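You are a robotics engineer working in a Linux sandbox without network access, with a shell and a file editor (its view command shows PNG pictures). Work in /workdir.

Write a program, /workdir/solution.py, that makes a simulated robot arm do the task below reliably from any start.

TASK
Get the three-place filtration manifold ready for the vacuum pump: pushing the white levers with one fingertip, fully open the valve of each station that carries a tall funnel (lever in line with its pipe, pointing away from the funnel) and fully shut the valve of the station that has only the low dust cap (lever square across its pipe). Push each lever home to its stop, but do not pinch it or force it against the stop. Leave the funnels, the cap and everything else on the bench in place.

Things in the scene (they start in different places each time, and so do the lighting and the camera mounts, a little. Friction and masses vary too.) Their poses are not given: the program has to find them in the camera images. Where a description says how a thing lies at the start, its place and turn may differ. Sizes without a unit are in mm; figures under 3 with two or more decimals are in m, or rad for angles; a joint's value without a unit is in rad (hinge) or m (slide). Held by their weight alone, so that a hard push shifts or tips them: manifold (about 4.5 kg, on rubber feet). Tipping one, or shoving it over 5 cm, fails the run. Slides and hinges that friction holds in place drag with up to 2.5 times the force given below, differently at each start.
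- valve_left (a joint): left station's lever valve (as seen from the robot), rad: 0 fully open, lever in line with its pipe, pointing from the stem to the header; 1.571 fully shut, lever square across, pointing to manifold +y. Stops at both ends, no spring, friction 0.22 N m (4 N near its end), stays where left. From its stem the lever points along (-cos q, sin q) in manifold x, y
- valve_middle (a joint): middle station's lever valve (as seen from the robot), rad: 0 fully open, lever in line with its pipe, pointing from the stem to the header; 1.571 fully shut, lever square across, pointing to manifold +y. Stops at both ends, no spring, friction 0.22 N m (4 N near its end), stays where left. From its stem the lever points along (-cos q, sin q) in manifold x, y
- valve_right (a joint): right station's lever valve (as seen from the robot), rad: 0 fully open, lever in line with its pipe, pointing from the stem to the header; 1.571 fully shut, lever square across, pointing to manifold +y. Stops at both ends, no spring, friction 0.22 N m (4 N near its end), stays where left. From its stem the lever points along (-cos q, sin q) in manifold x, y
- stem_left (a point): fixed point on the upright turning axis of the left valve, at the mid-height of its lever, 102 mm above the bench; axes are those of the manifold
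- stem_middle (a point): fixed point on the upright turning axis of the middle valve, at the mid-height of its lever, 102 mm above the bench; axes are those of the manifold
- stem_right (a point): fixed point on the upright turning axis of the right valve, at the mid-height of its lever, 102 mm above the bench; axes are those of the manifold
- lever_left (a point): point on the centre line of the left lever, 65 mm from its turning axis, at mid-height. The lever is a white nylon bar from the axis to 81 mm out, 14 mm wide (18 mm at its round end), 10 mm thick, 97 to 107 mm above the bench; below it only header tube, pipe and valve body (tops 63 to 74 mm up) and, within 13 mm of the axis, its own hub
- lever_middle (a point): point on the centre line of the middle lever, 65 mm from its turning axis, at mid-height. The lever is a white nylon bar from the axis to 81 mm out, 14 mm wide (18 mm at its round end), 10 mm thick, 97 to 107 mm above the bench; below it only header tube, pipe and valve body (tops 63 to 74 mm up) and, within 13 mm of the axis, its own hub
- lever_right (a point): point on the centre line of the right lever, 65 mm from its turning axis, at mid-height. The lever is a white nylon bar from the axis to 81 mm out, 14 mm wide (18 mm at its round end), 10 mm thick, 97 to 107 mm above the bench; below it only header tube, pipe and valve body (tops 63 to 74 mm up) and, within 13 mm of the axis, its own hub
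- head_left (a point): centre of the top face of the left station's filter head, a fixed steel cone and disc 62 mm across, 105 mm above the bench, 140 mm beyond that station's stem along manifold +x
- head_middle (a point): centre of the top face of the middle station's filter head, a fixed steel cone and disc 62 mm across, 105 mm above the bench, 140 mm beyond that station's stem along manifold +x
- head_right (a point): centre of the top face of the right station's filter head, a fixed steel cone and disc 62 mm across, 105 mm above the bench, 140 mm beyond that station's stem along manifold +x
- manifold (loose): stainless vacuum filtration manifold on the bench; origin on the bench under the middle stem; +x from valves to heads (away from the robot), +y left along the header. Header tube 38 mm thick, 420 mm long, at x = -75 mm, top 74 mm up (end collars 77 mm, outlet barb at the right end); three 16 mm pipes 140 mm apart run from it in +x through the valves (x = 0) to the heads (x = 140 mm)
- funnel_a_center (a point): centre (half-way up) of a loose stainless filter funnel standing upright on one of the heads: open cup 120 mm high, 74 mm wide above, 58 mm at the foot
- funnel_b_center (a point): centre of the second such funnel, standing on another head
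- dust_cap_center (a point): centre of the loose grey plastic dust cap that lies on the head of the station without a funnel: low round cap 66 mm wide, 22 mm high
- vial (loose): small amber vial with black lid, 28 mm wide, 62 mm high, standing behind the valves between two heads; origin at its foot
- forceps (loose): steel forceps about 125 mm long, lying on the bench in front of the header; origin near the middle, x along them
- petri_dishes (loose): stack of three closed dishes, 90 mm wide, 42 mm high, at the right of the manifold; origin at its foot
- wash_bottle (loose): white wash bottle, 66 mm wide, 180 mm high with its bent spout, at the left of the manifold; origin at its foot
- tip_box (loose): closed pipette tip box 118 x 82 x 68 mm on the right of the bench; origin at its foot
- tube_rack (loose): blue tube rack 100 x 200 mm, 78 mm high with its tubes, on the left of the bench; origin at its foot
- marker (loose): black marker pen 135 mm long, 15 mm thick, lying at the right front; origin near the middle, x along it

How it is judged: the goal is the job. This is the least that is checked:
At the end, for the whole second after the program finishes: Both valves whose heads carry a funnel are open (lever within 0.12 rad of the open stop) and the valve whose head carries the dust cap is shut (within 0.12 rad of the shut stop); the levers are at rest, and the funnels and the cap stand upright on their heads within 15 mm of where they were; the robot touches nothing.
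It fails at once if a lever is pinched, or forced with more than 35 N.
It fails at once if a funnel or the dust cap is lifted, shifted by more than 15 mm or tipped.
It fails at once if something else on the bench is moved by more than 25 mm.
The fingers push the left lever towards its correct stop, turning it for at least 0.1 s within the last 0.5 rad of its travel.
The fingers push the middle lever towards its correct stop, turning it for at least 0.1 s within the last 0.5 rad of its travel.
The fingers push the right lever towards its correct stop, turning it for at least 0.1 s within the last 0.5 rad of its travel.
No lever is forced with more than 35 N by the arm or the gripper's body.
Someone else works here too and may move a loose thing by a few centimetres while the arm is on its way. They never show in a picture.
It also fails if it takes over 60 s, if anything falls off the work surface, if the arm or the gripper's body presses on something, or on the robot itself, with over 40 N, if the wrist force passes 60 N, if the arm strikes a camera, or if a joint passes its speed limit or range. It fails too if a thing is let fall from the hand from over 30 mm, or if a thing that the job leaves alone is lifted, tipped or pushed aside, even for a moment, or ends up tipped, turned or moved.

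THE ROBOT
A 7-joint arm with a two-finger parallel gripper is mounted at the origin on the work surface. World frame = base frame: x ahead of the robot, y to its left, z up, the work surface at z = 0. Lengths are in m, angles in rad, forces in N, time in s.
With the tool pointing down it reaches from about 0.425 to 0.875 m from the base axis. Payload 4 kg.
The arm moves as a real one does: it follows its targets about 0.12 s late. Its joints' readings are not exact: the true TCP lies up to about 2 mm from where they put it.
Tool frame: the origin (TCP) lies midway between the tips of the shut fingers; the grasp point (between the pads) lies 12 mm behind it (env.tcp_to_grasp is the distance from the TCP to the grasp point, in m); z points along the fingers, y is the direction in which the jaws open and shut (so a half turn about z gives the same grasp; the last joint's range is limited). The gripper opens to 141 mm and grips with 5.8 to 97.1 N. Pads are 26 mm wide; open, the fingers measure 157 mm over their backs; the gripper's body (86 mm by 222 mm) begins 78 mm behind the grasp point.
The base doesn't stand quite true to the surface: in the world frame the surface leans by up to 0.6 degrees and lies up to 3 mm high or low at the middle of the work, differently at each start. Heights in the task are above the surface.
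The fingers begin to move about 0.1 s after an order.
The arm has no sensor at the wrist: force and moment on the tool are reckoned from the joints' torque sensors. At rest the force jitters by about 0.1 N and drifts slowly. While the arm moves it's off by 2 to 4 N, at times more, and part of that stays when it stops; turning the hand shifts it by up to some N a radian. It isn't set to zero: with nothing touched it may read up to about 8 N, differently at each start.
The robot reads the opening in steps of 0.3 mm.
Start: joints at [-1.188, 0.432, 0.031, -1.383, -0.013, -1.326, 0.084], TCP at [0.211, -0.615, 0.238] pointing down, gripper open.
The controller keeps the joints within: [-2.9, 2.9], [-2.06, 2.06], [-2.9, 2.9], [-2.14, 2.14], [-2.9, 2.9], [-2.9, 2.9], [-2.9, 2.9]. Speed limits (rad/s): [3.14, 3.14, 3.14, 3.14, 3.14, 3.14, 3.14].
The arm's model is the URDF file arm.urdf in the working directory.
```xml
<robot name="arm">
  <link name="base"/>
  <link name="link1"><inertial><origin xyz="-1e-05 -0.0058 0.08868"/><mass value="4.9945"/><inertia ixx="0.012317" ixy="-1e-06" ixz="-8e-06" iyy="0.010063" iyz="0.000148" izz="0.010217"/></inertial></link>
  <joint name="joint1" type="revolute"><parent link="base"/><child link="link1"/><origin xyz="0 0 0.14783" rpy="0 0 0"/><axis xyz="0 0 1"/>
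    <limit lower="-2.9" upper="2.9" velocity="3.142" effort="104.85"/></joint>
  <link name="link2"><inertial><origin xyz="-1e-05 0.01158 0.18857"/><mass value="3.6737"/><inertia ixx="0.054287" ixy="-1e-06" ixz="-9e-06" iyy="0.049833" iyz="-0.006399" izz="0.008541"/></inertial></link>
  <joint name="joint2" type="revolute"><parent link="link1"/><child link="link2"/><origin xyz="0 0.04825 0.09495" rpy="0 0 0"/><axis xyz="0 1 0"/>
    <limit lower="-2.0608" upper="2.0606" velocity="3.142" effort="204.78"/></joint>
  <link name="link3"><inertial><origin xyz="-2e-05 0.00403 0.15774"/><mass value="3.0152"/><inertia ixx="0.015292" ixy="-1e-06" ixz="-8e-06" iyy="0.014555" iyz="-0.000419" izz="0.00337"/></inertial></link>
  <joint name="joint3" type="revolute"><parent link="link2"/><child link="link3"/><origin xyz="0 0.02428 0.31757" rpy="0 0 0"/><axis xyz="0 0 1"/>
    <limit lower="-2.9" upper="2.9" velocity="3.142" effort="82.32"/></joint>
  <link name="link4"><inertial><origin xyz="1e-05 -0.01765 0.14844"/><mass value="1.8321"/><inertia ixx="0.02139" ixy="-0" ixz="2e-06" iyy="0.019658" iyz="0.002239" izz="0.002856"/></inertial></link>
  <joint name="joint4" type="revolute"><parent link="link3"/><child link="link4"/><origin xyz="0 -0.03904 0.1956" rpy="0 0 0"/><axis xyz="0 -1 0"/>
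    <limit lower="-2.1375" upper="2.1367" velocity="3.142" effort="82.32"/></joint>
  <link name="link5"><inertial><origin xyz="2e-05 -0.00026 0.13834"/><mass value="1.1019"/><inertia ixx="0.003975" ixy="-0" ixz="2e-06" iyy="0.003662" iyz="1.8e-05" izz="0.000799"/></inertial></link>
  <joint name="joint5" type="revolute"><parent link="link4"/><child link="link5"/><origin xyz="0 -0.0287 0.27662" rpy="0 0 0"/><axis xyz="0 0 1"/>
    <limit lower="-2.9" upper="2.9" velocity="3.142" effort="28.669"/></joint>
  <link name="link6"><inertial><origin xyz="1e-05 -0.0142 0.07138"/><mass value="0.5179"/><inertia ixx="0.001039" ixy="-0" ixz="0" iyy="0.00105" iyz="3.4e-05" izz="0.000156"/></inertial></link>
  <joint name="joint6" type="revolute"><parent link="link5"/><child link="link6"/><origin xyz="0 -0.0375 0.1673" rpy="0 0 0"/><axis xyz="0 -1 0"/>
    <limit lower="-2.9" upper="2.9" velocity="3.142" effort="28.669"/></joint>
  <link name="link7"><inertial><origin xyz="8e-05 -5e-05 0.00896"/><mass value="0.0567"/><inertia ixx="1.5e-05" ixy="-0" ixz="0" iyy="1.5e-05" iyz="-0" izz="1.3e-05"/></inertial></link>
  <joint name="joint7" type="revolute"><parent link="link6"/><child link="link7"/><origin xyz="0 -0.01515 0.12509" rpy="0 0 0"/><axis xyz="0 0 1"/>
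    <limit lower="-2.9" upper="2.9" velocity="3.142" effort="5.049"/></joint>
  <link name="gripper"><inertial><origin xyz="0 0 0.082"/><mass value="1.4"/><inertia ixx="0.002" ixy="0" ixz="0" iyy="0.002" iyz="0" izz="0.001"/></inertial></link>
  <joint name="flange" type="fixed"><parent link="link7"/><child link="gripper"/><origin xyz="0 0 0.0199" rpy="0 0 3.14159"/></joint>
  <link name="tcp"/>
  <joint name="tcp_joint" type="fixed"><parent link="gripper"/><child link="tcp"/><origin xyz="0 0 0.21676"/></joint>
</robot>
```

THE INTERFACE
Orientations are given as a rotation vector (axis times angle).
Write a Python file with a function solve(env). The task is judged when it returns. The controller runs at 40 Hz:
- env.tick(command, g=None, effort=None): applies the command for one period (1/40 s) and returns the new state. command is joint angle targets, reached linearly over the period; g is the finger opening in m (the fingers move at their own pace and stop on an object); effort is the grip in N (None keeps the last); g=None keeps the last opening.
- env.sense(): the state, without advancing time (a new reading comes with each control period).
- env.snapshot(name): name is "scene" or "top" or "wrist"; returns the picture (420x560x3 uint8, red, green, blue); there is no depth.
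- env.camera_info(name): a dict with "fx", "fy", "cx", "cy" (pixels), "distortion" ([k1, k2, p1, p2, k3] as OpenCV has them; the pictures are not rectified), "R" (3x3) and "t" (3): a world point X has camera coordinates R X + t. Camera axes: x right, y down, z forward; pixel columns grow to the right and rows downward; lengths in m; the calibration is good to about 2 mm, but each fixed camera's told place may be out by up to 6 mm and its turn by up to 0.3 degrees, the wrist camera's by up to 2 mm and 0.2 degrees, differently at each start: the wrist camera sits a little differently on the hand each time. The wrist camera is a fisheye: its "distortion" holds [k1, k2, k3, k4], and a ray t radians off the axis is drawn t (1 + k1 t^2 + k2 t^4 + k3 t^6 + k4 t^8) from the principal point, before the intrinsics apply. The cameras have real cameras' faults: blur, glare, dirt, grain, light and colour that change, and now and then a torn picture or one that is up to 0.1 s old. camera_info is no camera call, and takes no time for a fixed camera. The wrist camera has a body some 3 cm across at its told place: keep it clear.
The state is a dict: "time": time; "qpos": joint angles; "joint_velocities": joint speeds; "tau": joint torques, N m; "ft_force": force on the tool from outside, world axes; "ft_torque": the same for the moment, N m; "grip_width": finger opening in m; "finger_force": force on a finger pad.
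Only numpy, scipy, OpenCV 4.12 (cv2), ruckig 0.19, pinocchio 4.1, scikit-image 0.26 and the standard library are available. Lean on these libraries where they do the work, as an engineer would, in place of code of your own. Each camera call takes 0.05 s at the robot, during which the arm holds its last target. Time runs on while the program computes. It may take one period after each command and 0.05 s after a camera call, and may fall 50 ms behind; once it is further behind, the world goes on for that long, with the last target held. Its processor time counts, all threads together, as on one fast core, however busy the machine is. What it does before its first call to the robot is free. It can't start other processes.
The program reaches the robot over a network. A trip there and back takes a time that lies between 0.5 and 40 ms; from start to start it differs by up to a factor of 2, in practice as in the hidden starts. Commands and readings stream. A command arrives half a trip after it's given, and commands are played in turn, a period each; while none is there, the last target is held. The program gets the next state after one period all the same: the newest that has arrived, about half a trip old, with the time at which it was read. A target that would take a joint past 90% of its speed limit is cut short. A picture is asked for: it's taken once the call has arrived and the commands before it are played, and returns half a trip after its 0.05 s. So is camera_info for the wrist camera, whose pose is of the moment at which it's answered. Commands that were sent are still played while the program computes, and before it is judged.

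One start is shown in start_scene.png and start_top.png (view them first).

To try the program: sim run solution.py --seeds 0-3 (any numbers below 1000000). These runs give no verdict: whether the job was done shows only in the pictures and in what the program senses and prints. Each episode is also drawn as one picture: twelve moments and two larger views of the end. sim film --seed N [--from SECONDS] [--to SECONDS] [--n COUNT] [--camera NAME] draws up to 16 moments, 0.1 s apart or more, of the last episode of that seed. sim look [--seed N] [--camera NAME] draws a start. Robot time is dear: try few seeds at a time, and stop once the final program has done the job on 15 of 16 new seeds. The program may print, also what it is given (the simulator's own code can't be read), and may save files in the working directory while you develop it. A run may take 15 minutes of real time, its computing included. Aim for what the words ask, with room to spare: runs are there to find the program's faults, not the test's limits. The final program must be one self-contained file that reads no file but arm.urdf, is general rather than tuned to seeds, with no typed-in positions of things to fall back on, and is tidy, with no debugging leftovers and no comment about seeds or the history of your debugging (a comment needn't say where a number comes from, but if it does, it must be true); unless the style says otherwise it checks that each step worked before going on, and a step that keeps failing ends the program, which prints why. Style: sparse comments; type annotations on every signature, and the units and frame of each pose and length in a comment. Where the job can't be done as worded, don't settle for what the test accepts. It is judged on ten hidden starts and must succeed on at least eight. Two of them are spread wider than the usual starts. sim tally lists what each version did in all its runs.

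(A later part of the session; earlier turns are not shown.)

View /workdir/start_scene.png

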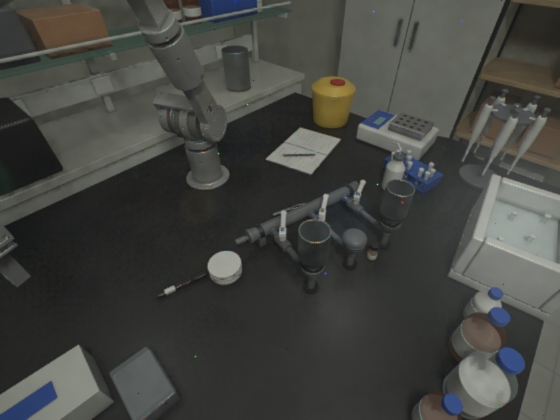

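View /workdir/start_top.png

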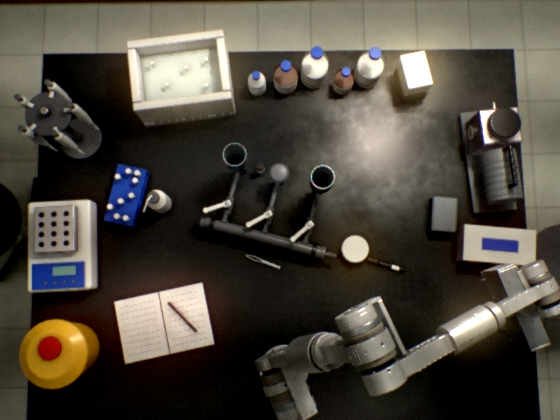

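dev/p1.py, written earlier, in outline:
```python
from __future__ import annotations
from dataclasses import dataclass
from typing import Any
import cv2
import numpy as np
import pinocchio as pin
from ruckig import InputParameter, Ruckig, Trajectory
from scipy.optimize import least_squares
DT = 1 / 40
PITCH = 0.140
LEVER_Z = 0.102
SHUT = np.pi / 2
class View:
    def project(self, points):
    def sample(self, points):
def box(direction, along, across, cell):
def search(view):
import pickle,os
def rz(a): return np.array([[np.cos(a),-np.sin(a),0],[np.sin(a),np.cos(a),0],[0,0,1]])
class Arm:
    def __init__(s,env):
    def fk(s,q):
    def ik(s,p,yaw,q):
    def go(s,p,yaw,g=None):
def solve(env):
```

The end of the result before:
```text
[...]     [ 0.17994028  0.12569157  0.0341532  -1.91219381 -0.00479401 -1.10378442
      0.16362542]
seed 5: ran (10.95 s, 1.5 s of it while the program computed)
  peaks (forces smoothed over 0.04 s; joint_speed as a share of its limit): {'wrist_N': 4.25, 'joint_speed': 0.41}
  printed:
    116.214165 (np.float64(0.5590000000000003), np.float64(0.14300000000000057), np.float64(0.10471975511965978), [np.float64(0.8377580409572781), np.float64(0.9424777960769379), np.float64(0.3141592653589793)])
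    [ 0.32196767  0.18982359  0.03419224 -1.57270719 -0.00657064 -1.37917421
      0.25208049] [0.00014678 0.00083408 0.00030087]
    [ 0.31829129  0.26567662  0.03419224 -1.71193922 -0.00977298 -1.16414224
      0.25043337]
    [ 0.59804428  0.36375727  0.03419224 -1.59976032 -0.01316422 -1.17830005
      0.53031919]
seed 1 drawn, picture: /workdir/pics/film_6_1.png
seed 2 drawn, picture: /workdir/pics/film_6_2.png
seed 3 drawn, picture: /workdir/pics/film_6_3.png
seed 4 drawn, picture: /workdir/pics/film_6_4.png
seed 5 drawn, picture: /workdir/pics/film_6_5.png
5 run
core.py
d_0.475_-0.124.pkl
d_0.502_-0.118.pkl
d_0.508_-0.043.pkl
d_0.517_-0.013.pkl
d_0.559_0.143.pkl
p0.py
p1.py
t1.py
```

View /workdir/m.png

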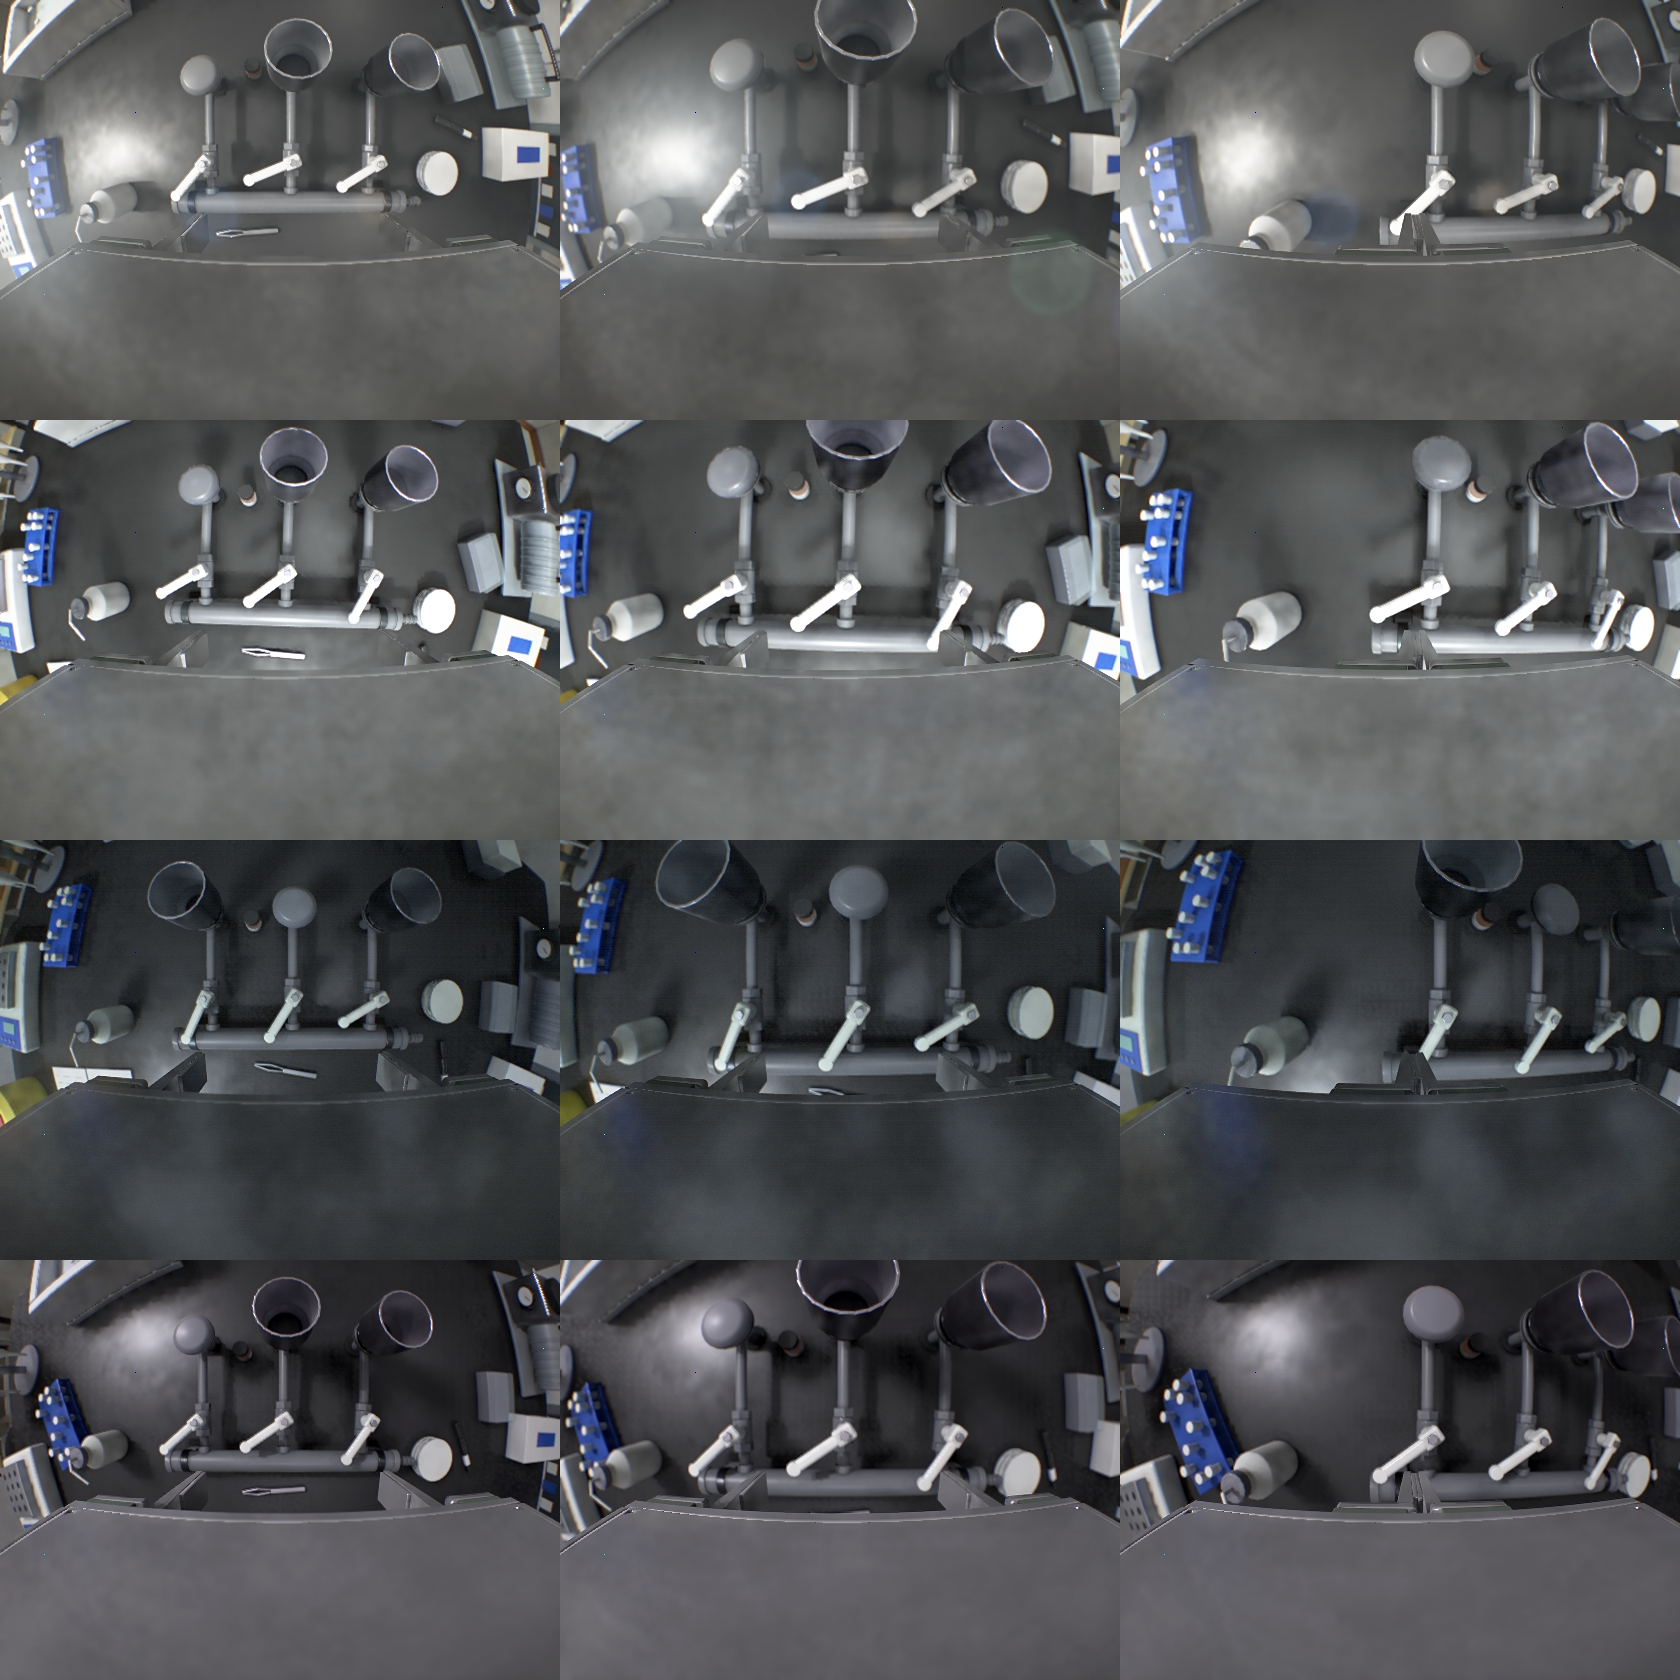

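```bash
cd /workdir; cat > dev/t2.py <<'E'
import sys,time,pickle,glob;sys.path.insert(0,'dev')
from p1 import *
rows=[]
for f in sorted(glob.glob('dev/d_*'))[:3]:
    D=pickle.load(open(f,'rb'));x,y,yaw,q=D['est']
    X,Y=np.meshgrid(np.arange(.05,-.11,-.0004),np.arange(.26,-.2,-.0004),indexing='ij')
    P=np.stack([X,Y,0*X+.104],-1)@rz(yaw).T+[x,y,0]
    rows.append(View(D['w1'][0],D['w1'][1],True).sample(P))
cv2.imwrite('m.png',np.vstack(rows)[...,::-1])
D=pickle.load(open(sorted(glob.glob('dev/d_*'))[1],'rb'))
z=lambda i,s:cv2.resize(i,None,fx=s,fy=s,interpolation=cv2.INTER_CUBIC)
g=lambda i:((i/255.)**.7*255).astype(np.uint8)
cv2.imwrite('m2.png',g(np.vstack([np.hstack([z(D['s2'][0][60:270,160:440],3),z(D['s3'][0][60:270,160:440],3)]),np.hstack([z(D['w2'][0][170:275,220:360],6),z(D['w1'][0][170:275,130:270],6)])]))[...,::-1])
E
python3 dev/t2.py
```

View /workdir/m.png

View /workdir/m2.png

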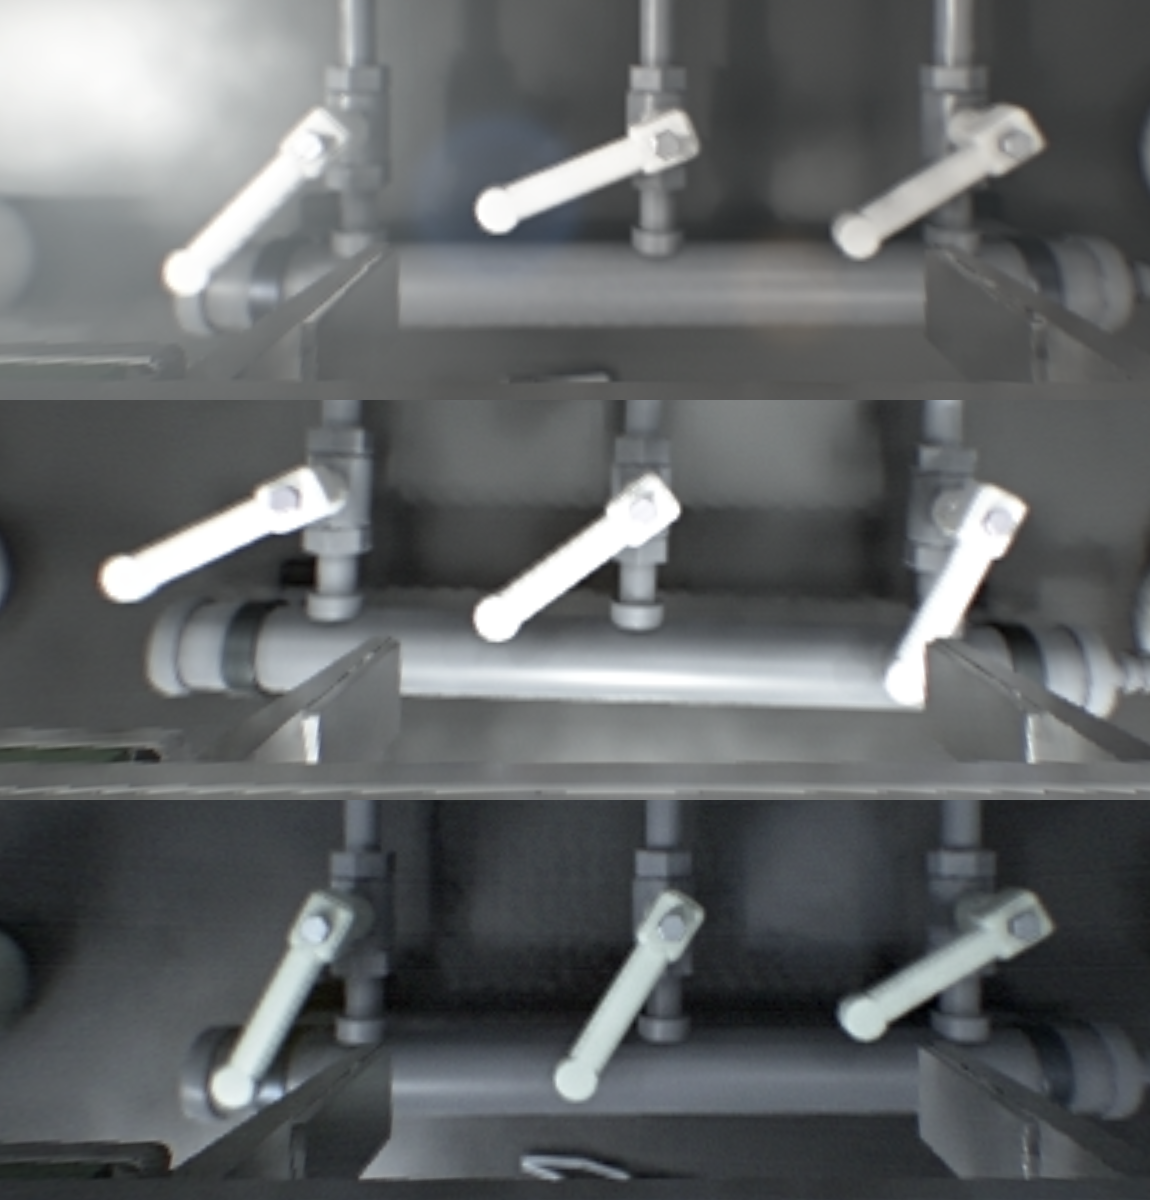

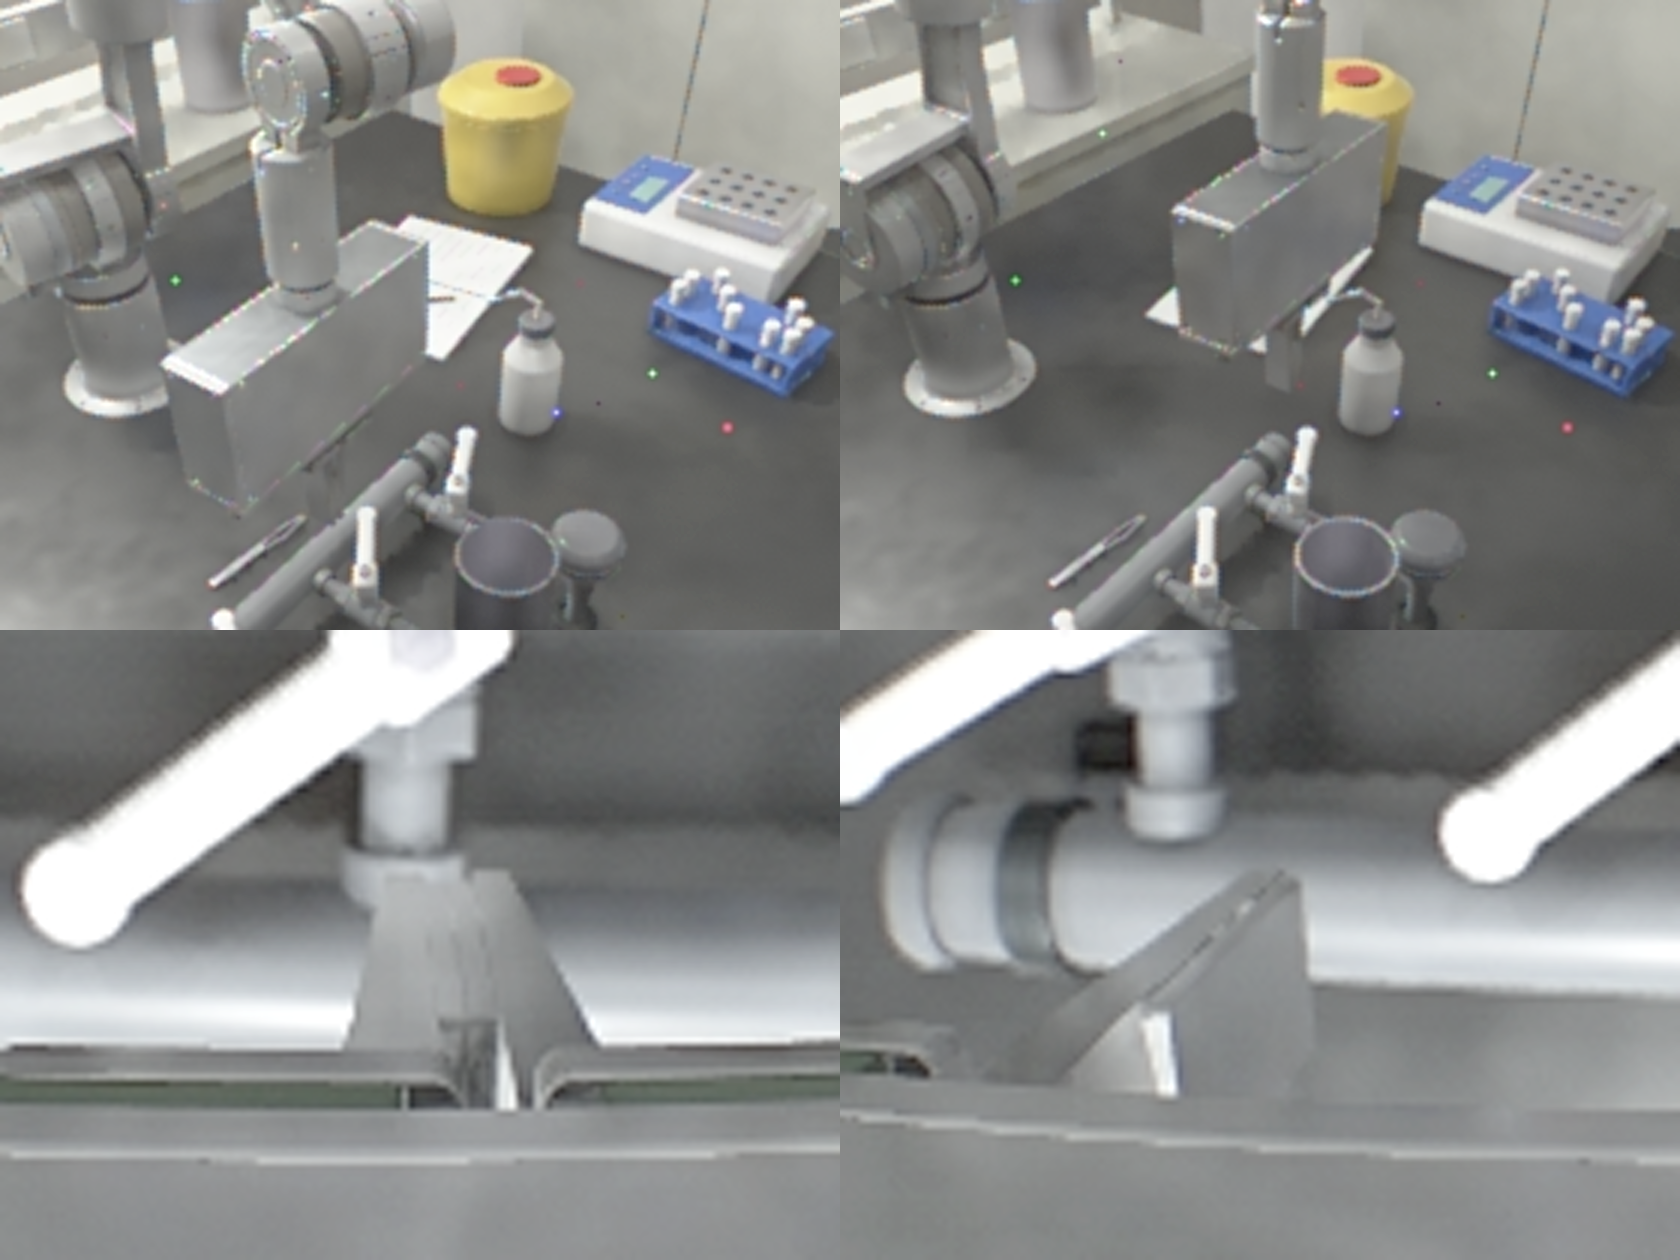

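```bash
cd /workdir; cat > dev/vision.py <<'E'
"""Set the three lever valves of a filtration manifold with one fingertip.

Lengths are in m, angles in rad, forces in N, times in s. World frame = robot base frame.
Manifold frame: origin on the bench under the middle stem, +x towards the heads, +y left.
Tool frame: origin at the TCP, z along the fingers, y across the jaws.
"""
from __future__ import annotations

from dataclasses import dataclass
from typing import Any, Callable

import cv2
import numpy as np
import pinocchio as pin
from ruckig import InputParameter, Ruckig, Trajectory
from scipy.optimize import least_squares
from scipy.spatial.transform import Rotation

Array = np.ndarray

STATIONS = ("left", "middle", "right")
OPEN, SHUT = 0.0, np.pi / 2  # lever angles at the stops

# Manifold frame, m.
STEM_Y = np.array([0.140, 0.0, -0.140])
LEVER_Z, LEVER_HALF_WIDTH, LEVER_HALF_HEIGHT = 0.102, 0.007, 0.005
KNOB_REACH, KNOB_RADIUS = 0.072, 0.009  # the lever's round end, from its stem
HEAD_X = 0.140
RIM_Z, RIM_RADIUS = 0.225, 0.036
CAP_Z, CAP_RADIUS = 0.116, 0.033

# Part of the bench that is searched for the stems: world frame, m.
SEARCH_X, SEARCH_Y, SEARCH_CELL = (0.28, 0.88), (-0.55, 0.55), 0.003


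class StepFailed(Exception):
    """A step did not work; the message says why."""


def rot_z(angle: float) -> Array:
    return Rotation.from_rotvec([0.0, 0.0, angle]).as_matrix()


def lever_axes(angle: float) -> tuple[Array, Array]:
    """Unit vectors along a lever and across it towards shut, manifold frame."""
    cos, sin = np.cos(angle), np.sin(angle)
    return np.array([-cos, sin, 0.0]), np.array([sin, cos, 0.0])


@dataclass
class Manifold:
    origin: Array  # world frame, m
    yaw: float  # about world z, rad
    levers: Array  # left, middle, right, rad

    def to_world(self, points: Array) -> Array:
        """Manifold frame to world frame, m."""
        return self.origin + points @ rot_z(self.yaw).T

    def stems(self) -> Array:
        """The stems at lever height: world frame, m."""
        return self.to_world(np.array([[0.0, y, LEVER_Z] for y in STEM_Y]))

    def distance_to(self, other: Manifold) -> float:
        """Largest distance between matching stems, m."""
        return float(np.linalg.norm(self.stems() - other.stems(), axis=1).max())


class View:
    """A picture and its calibration, addressed by world points."""

    def __init__(self, picture: Array, info: dict[str, Any], fisheye: bool) -> None:
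        self.whiteness = cv2.GaussianBlur(picture.min(axis=2).astype(np.float32), (0, 0), 0.6)
        self.rotation, self.translation = np.asarray(info["R"]), np.asarray(info["t"])
        self.position = -self.rotation.T @ self.translation  # world frame, m
        self.matrix = np.array([[info["fx"], 0, info["cx"]], [0, info["fy"], info["cy"]], [0, 0, 1]])
        self.distortion = np.asarray(info["distortion"], float)
        self.projector = cv2.fisheye.projectPoints if fisheye else cv2.projectPoints

    def sample(self, points: Array) -> Array:
        """Whiteness at a rows x columns x 3 array of points: world frame, m."""
        local = (points @ self.rotation.T + self.translation).reshape(-1, 1, 3)
        pixels = self.projector(local, np.zeros(3), np.zeros(3), self.matrix, self.distortion)[0]
        pixels = pixels.reshape(*points.shape[:2], 2).astype(np.float32)
        return cv2.remap(self.whiteness, pixels, None, cv2.INTER_LINEAR, borderMode=cv2.BORDER_REPLICATE)


def shifted(plan: Array, offset: Array) -> Array:
    """A plan view read at an offset from each cell: world frame, m."""
    warp = np.array([[1, 0, -offset[1] / SEARCH_CELL], [0, 1, -offset[0] / SEARCH_CELL]])
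    return cv2.warpAffine(plan, warp, plan.shape[::-1], borderMode=cv2.BORDER_REPLICATE)


def bar_contrast(plan: Array, along: Array, across: Array) -> Array:
    """How much each cell looks like the stem of a white bar with these world-frame axes."""
    cells = np.moveaxis(np.mgrid[-8:9, -8:9], 0, -1) * SEARCH_CELL
    inside = np.minimum(0.020 - np.abs(cells @ along[:2]), 0.004 - np.abs(cells @ across[:2]))
    kernel = np.clip(inside / SEARCH_CELL + 0.5, 0, 1).astype(np.float32)
    mean = cv2.filter2D(plan, -1, kernel / kernel.sum())
    flanks = np.maximum(shifted(mean, 0.015 * across), shifted(mean, -0.015 * across))
    ridge = np.maximum(mean - flanks, 0)
    return np.sqrt(shifted(ridge, 0.016 * along) * shifted(ridge, 0.060 * along))


def search_manifold(view: View) -> Manifold:
    """Rough pose: the best row of three white bars in a plan view at lever height."""
    xs, ys = np.arange(*SEARCH_X, SEARCH_CELL), np.arange(*SEARCH_Y, SEARCH_CELL)
    plan = view.sample(np.stack(np.broadcast_arrays(xs[:, None], ys, LEVER_Z), axis=-1))
    step, travel = SHUT / 30, 31
    yaws = np.arange(-15, 16) * step
    # Index i + k stands for a lever k steps from shut on a manifold at yaws[i].
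    bars = np.array([bar_contrast(plan, *lever_axes(SHUT - yaws[0] - k * step))
                     for k in range(len(yaws) + travel - 1)])
    scores = []
    for i, yaw in enumerate(yaws):
        stem = bars[i:i + travel].max(axis=0)
        scores.append(np.prod([shifted(stem, y * rot_z(yaw)[:, 1]) for y in STEM_Y], axis=0))
    i, row, column = np.unravel_index(np.argmax(scores), (len(yaws), *plan.shape))
    levers = []
    for y in STEM_Y:
        cell = np.rint([row, column] + y * rot_z(yaws[i])[:2, 1] / SEARCH_CELL).astype(int)
        a, b = np.clip(cell, 0, np.array(plan.shape) - 1)
        levers.append(SHUT - step * bars[i:i + travel, a, b].argmax())
    return Manifold(np.array([xs[row], ys[column], 0.0]), yaws[i], np.array(levers))


def lever_outlines(manifold: Manifold, camera: Array) -> tuple[Array, Array]:
    """Silhouette points of the levers seen from `camera`, and outward normals: world frame, m."""
    reach = np.linspace(0.022, 0.060, 12)[:, None]
    arc = np.linspace(-1.7, 1.7, 14)[:, None]
    points, normals = [], []
    for y, angle in zip(STEM_Y, manifold.levers):
        along, across = lever_axes(angle)
        stem = np.array([0.0, y, LEVER_Z])
        for side in (across, -across):
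            points.append(stem + reach * along + LEVER_HALF_WIDTH * side)
            normals.append(np.tile(side, (len(reach), 1)))
        normals.append(np.cos(arc) * along + np.sin(arc) * across)
        points.append(stem + KNOB_REACH * along + KNOB_RADIUS * normals[-1])
    points, normals = manifold.to_world(np.vstack(points)), np.vstack(normals) @ rot_z(manifold.yaw).T
    # A wall that faces the camera shows down to its lower edge; otherwise the upper edge is the outline.
    points[:, 2] -= LEVER_HALF_HEIGHT * np.tanh(np.sum((camera - points) * normals, axis=1) / 0.01)
    return points, normals


def find_edges(view: View, points: Array, normals: Array, span: float) -> tuple[Array, Array]:
    """Steepest white-to-dark step within `span` (m) of each point (world frame, m), and whether it is clear."""
    step = 0.00025
    offsets = np.arange(-span - 3 * step, span + 3.5 * step, step)
    profile = view.sample(points[:, None] + offsets[:, None] * normals[:, None])
    drop = profile[:, :-6] - profile[:, 6:]
    best = drop.argmax(axis=1)
    clear = (drop.max(axis=1) > 4) & (best > 0) & (best < drop.shape[1] - 1)
    return points + offsets[3 + best, None] * normals, clear


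def fit_manifold(view: View, guess: Manifold) -> tuple[Manifold, Array]:
    """Fit the lever outlines to the picture; also returns the share of each outline that was matched."""

    def unpack(x: Array) -> Manifold:
        return Manifold(x[:3].copy(), float(x[3]), x[4:7].copy())

    def misfit(x: Array, edges: Array, clear: Array) -> Array:
        """Edge distances in mm, then weak priors on the height and on x[7], the bloom of white (m)."""
        points, normals = lever_outlines(unpack(x), view.position)
        rays = edges - view.position
        hits = view.position + rays * ((points[:, 2] - view.position[2]) / rays[:, 2])[:, None]
        gaps = np.sum((hits - points) * normals, axis=1) - x[7]
        return np.r_[1000 * gaps * clear, x[2] / 0.01, x[7] / 0.001]

    x = np.r_[guess.origin, guess.yaw, guess.levers, 0.0]
    for span in (0.008, 0.006, 0.004, 0.003):
        edges, clear = find_edges(view, *lever_outlines(unpack(x), view.position), span)
        fit = least_squares(misfit, x, args=(edges, clear), loss="cauchy", f_scale=span * 200,
                            x_scale=[1e-3] * 3 + [1e-2] * 4 + [1e-3], max_nfev=12)
        x = fit.x
    matched = clear & (np.abs(fit.fun[:len(clear)]) < 1.2)
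    return unpack(x), matched.reshape(3, -1).mean(axis=1)


def ring_strength(view: View, centre: Array, radius: float) -> float:
    """Typical edge contrast round the best level circle near `centre`: world frame, m."""
    turn = np.linspace(0, 2 * np.pi, 48, endpoint=False)
    outward = np.stack([np.cos(turn), np.sin(turn), np.zeros_like(turn)], axis=1)
    ring = centre + (radius + np.linspace(-0.003, 0.003, 5))[:, None, None] * outward
    slack = np.linspace(-0.006, 0.006, 7)
    return max(float(np.median(np.ptp(np.log(view.sample(ring + [dx, dy, 0.0]) + 10), axis=0)))
               for dx in slack for dy in slack)


def funnel_evidence(view: View, manifold: Manifold) -> Array:
    """Per station: positive where a funnel's rim shows, negative where the cap's outline does."""
    evidence = []
    for y in STEM_Y:
        rim = ring_strength(view, manifold.to_world(np.array([HEAD_X, y, RIM_Z])), RIM_RADIUS)
        cap = ring_strength(view, manifold.to_world(np.array([HEAD_X, y, CAP_Z])), CAP_RADIUS)
        evidence.append(np.log((rim + 0.02) / (cap + 0.02)))
    return np.array(evidence)
E
cat > dev/t3.py <<'E'
import sys,time,pickle,glob;sys.path.insert(0,'dev')
from vision import *
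cv2.setNumThreads(1)
np.set_printoptions(precision=3,suppress=True,linewidth=200)
f_=lambda m:f'{np.round(m.origin*1000,1)} {m.yaw:.3f} {m.levers}'
for f in sorted(glob.glob('dev/d_*')):
    D=pickle.load(open(f,'rb'));print(f)
    for k in('top','scene','w0','w1','w2','w3'):
        v=View(D[k][0],D[k][1],k[0]=='w');t=time.time();g=search_manifold(v);t1=time.time()
        if k[0]!='w': print(k,f_(g),funnel_evidence(v,g));continue
        m,s=fit_manifold(v,g);t2=time.time()
        print(k,f_(g),'->',f_(m),s,funnel_evidence(v,m),'%.2f %.2f %.2f'%(t1-t,t2-t1,time.time()-t2))
E
OMP_NUM_THREADS=1 python3 dev/t3.py
```

```text
dev/d_0.475_-0.124.pkl
top [ 475. -124.    0.] -0.209 [0.681 1.152 1.047] [-1.369  0.353  0.54 ]
scene [ 469. -124.    0.] -0.157 [0.838 1.204 0.942] [-1.986  0.624  0.215]
w0 [ 469. -124.    0.] -0.209 [0.681 1.152 0.995] -> [ 467.3 -126.2   -2.9] -0.204 [0.784 1.181 1.009] [0.974 1.    1.   ] [-1.973  0.875  1.168] 0.31 0.04 0.02
w1 [ 469. -127.    0.] -0.209 [0.733 1.152 1.047] -> [ 467.  -127.3   -2. ] -0.207 [0.788 1.185 1.019] [0.921 1.    1.   ] [-1.416  0.886  1.598] 0.31 0.05 0.02
w2 [ 469. -127.    0.] -0.209 [0.733 1.152 1.047] -> [ 466.9 -128.    -1.5] -0.211 [0.778 1.185 1.032] [0.842 1.    0.789] [-1.313  0.941  0.918] 0.30 0.04 0.02
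w3 [ 469. -127.    0.] -0.157 [0.89  1.152 0.89 ] -> [ 462.4 -125.1   -5.2] -0.209 [0.778 1.175 1.024] [0.684 0.842 0.947] [-2.605  1.581  1.472] 0.30 0.05 0.02
dev/d_0.502_-0.118.pkl
top [ 502. -118.    0.] 0.052 [1.152 0.942 0.471] [-1.893  0.696  0.531]
scene [ 502. -115.    0.] 0.052 [1.1   0.89  0.471] [-1.96   0.493  0.349]
w0 [ 511. -115.    0.] 0.052 [1.152 0.89  0.471] -> [ 507.7 -114.4    1.3] 0.026 [1.111 0.917 0.457] [1.    1.    0.553] [-2.438  1.165  0.682] 0.31 0.06 0.02
w1 [ 511. -118.    0.] 0.052 [1.152 0.942 0.524] -> [ 507.6 -115.2    1.1] 0.022 [1.1   0.913 0.448] [1.    0.974 0.5  ] [-2.585  0.559  1.292] 0.31 0.06 0.02
w2 [ 511. -118.    0.] 0.052 [1.152 0.89  0.471] -> [ 508.2 -116.7    2.1] 0.025 [1.108 0.918 0.457] [1.    1.    0.526] [-2.607 -0.394  1.119] 0.30 0.05 0.02
w3 [ 508. -115.    0.] 0.052 [1.1   0.89  0.471] -> [ 504.1 -114.7   -4.2] 0.025 [1.097 0.888 0.443] [1.    0.711 0.579] [-2.175  1.137  1.255] 0.32 0.06 0.02
dev/d_0.508_-0.043.pkl
top [508. -43.   0.] 0.157 [0.471 0.524 1.047] [ 0.591 -2.107  0.689]
scene [514. -58.   0.] 0.157 [0.471 0.576 1.047] [ 0.53  -1.572  1.15 ]
w0 [511. -49.   0.] 0.157 [0.471 0.524 0.995] -> [508.8 -49.2  -2.4] 0.162 [0.501 0.548 1.016] [0.921 1.    0.947] [ 0.749 -2.071  0.551] 0.32 0.04 0.02
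w1 [508. -49.   0.] 0.157 [0.471 0.524 1.047] -> [508.9 -50.2  -2. ] 0.162 [0.501 0.546 1.018] [0.921 1.    0.895] [ 1.265 -1.989  0.805] 0.32 0.04 0.02
w2 [508. -49.   0.] 0.157 [0.471 0.524 1.047] -> [508.6 -50.7  -2.1] 0.160 [0.502 0.549 1.026] [0.921 0.921 0.921] [ 1.273 -1.77   0.266] 0.32 0.04 0.02
w3 [514. -49.   0.] 0.105 [0.262 0.419 0.942] -> [504.  -50.7  -2.8] 0.142 [0.439 0.54  1.06 ] [0.5   0.974 0.526] [ 0.631 -1.422  0.133] 0.31 0.07 0.02
dev/d_0.517_-0.013.pkl
top [517. -13.   0.] -0.157 [0.89  0.942 0.576] [-2.182  0.258  0.235]
scene [517.  -7.   0.] -0.157 [0.838 0.89  0.576] [-1.544  0.124  0.411]
w0 [517.  -1.   0.] -0.157 [0.89  0.942 0.524] -> [515.3  -2.9  -1.5] -0.160 [0.92  0.963 0.589] [0.789 1.    1.   ] [-0.898  0.494  0.767] 0.32 0.05 0.02
w1 [514.   2.   0.] -0.157 [0.942 0.942 0.524] -> [515.5  -5.2  -0.8] -0.162 [0.921 0.975 0.608] [0.789 1.    0.684] [-1.446  0.774  1.027] 0.32 0.06 0.02
w2 [520.  -4.   0.] -0.105 [1.047 0.942 0.524] -> [516.5  -5.2   0.1] -0.159 [0.926 0.971 0.615] [0.895 0.684 0.947] [-1.055  0.846  0.872] 0.32 0.06 0.02
w3 [520.  -1.   0.] -0.105 [0.942 0.89  0.524] -> [511.3  -4.2  -3.5] -0.161 [0.932 0.981 0.62 ] [1.    1.    0.632] [-2.715  1.211  1.679] 0.32 0.06 0.02
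dev/d_0.559_0.143.pkl
top [559. 143.   0.] 0.105 [0.838 0.942 0.314] [ 0.378  0.507 -1.976]
scene [562. 140.   0.] 0.105 [0.785 0.942 0.314] [0.43  0.387 0.05 ]
w0 [556. 149.   0.] 0.052 [0.681 0.942 0.367] -> [559.5 145.9  -0.9] 0.079 [0.766 0.95  0.367] [0.868 0.684 1.   ] [ 0.644  0.834 -2.376] 0.32 0.05 0.02
w1 [556. 149.   0.] 0.052 [0.681 0.942 0.419] -> [557.4 144.4  -7. ] 0.091 [0.842 0.984 0.348] [0.5 1.  0.5] [ 0.556  0.604 -2.346] 0.32 0.06 0.02
w2 [559. 146.   0.] 0.052 [0.681 0.89  0.367] -> [552.2 148.8 -12.4] 0.070 [0.822 0.971 0.195] [0.632 0.711 0.316] [ 0.828 -0.287 -1.502] 0.32 0.07 0.02
w3 [553. 152.   0.] 0.105 [0.785 0.942 0.314] -> [553.1 160.   13.9] 0.126 [0.735 0.993 0.457] [0.605 0.553 0.605] [-0.385  0.776 -0.609] 0.32 0.05 0.02
```

```bash
cd /workdir; cat > dev/t4.py <<'E'
import sys,time,pickle,glob;sys.path.insert(0,'dev')
from vision import *
F=sorted(glob.glob('dev/d_*'));rows=[]
for i,k in((4,'w0'),(4,'w1'),(4,'w3'),(1,'w0'),(0,'w3')):
    D=pickle.load(open(F[i],'rb'));v=View(D[k][0],D[k][1],True);m,s=fit_manifold(v,search_manifold(v))
    pr=lambda p:v.projector((p@v.rotation.T+v.translation).reshape(-1,1,3),np.zeros(3),np.zeros(3),v.matrix,v.distortion)[0][:,0]
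    P,N=lever_outlines(m,v.position);E,c=find_edges(v,P,N,.003)
    u0,v0=(pr(m.stems()[1:2])[0]-[150,20]).astype(int)
    im=cv2.resize(D[k][0][v0:v0+75,u0:u0+280,::-1],None,fx=5,fy=5,interpolation=cv2.INTER_CUBIC)
    for p in pr(P): cv2.circle(im,tuple(((p-[u0,v0]+.5)*5).astype(int)),2,(0,0,255),-1)
    for p in pr(E[c]): cv2.circle(im,tuple(((p-[u0,v0]+.5)*5).astype(int)),1,(0,255,0),-1)
    rows.append(im)
cv2.imwrite('m.png',np.vstack(rows))
E
python3 dev/t4.py
```

View /workdir/m.png

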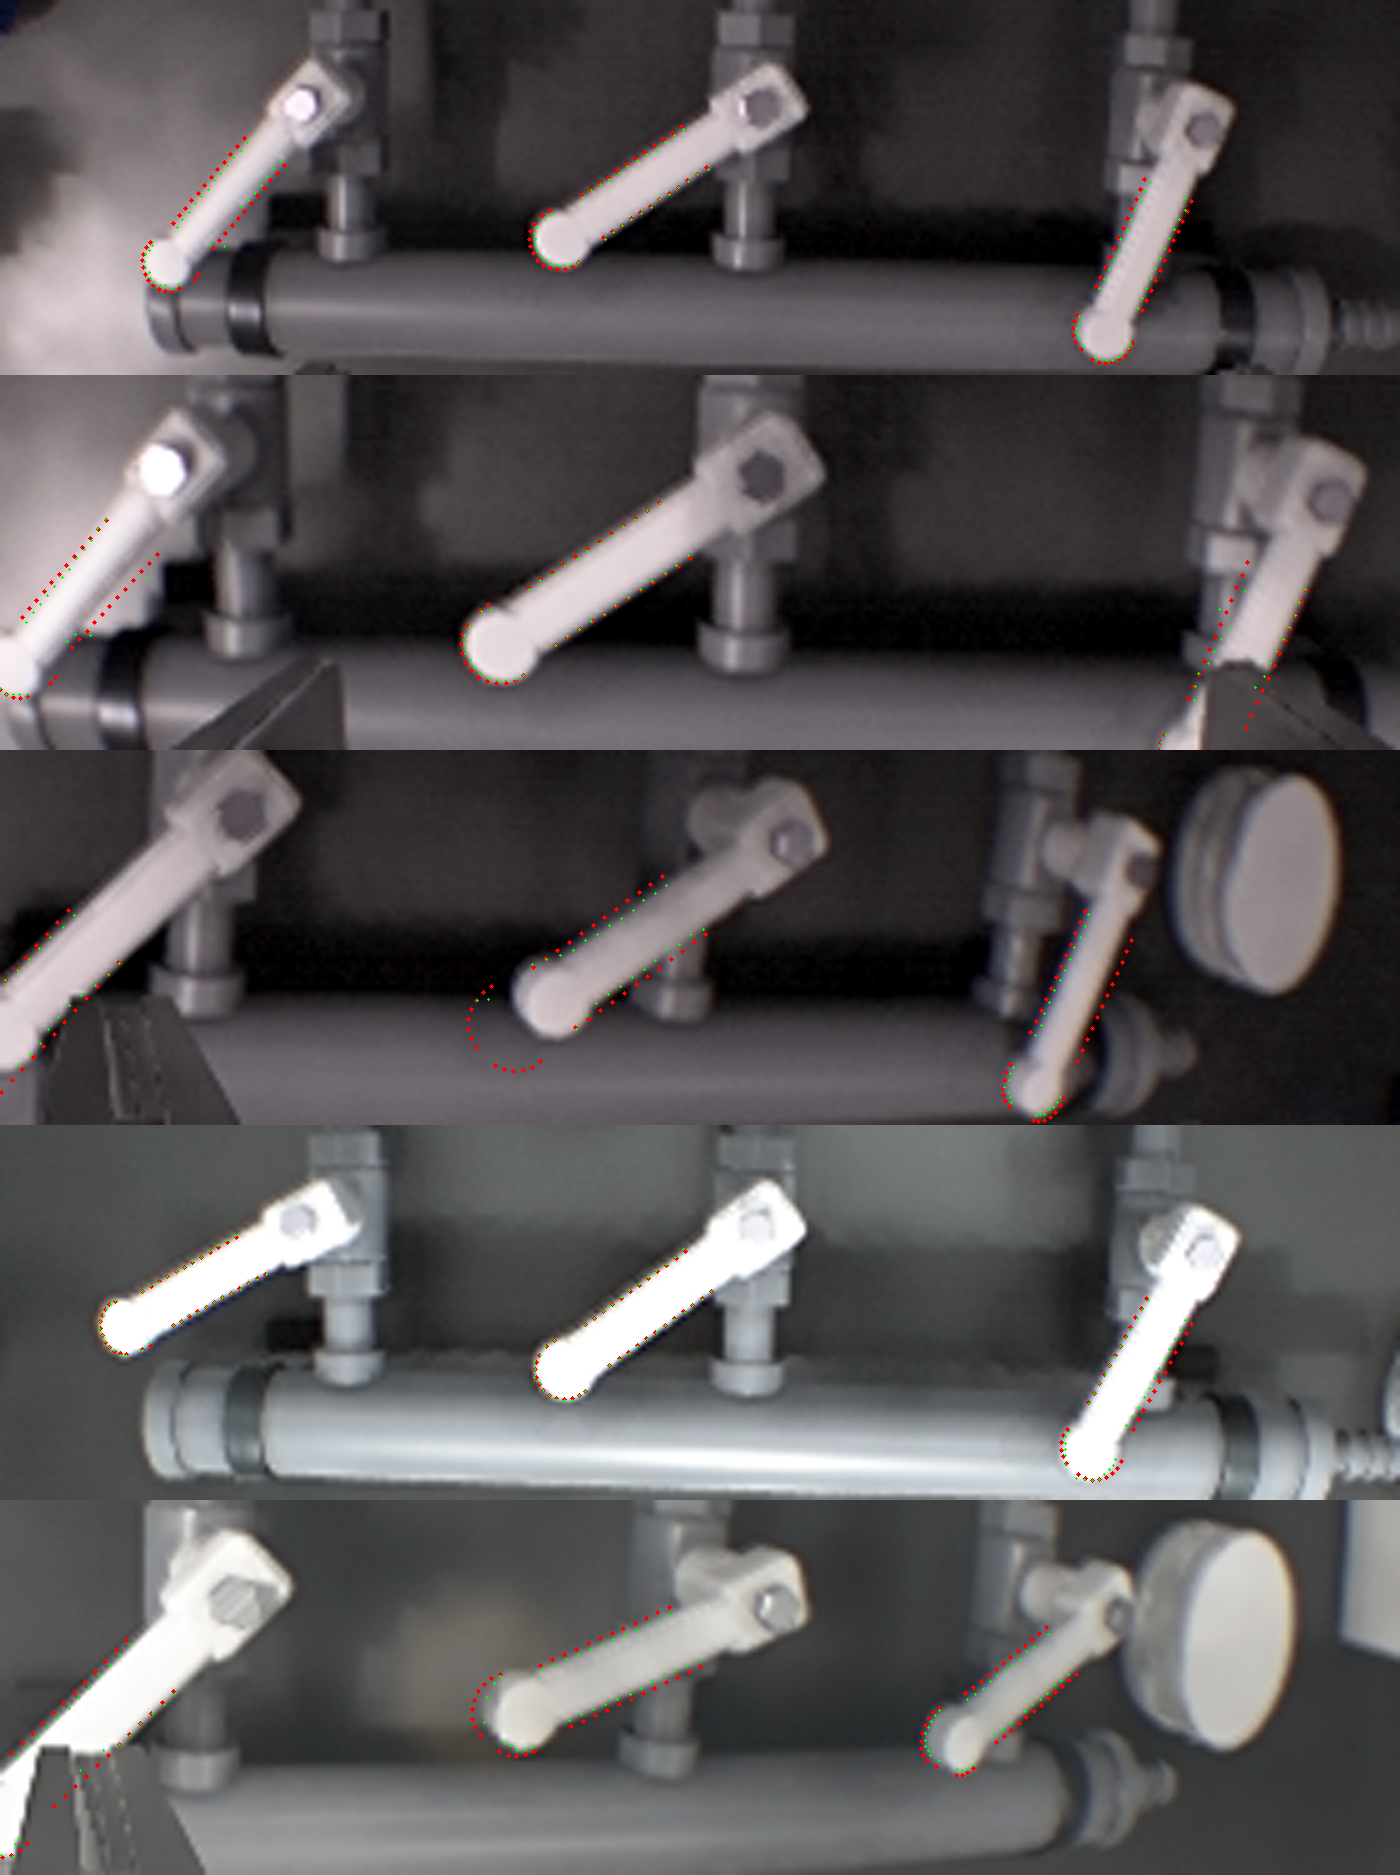

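```bash
cd /workdir; cat > dev/t5.py <<'E'
import sys,time,pickle,glob;sys.path.insert(0,'dev')
from vision import *
F=sorted(glob.glob('dev/d_*'));rows=[]
for i in (0,1,2,3):
    D=pickle.load(open(F[i],'rb'));v=View(D['w1'][0],D['w1'][1],True);m,s=fit_manifold(v,search_manifold(v));r=[]
    for j in range(3):
        a,c=lever_axes(m.levers[j]);U,V=np.meshgrid(np.arange(-.025,.09,.0002),np.arange(-.025,.025,.0002))
        im=v.sample(m.to_world(np.array([0,STEM_Y[j],LEVER_Z])+U[...,None]*a+V[...,None]*c));im=cv2.cvtColor(im.astype(np.uint8),cv2.COLOR_GRAY2BGR)
        for u in range(-20,90,10):
            for w in(-20,-10,0,10,20): cv2.circle(im,((u+25)*5,(w+25)*5),1,(0,0,255),-1)
        r.append(im)
    rows.append(np.hstack(r))
cv2.imwrite('m.png',np.vstack(rows))
E
python3 dev/t5.py
```

View /workdir/m.png

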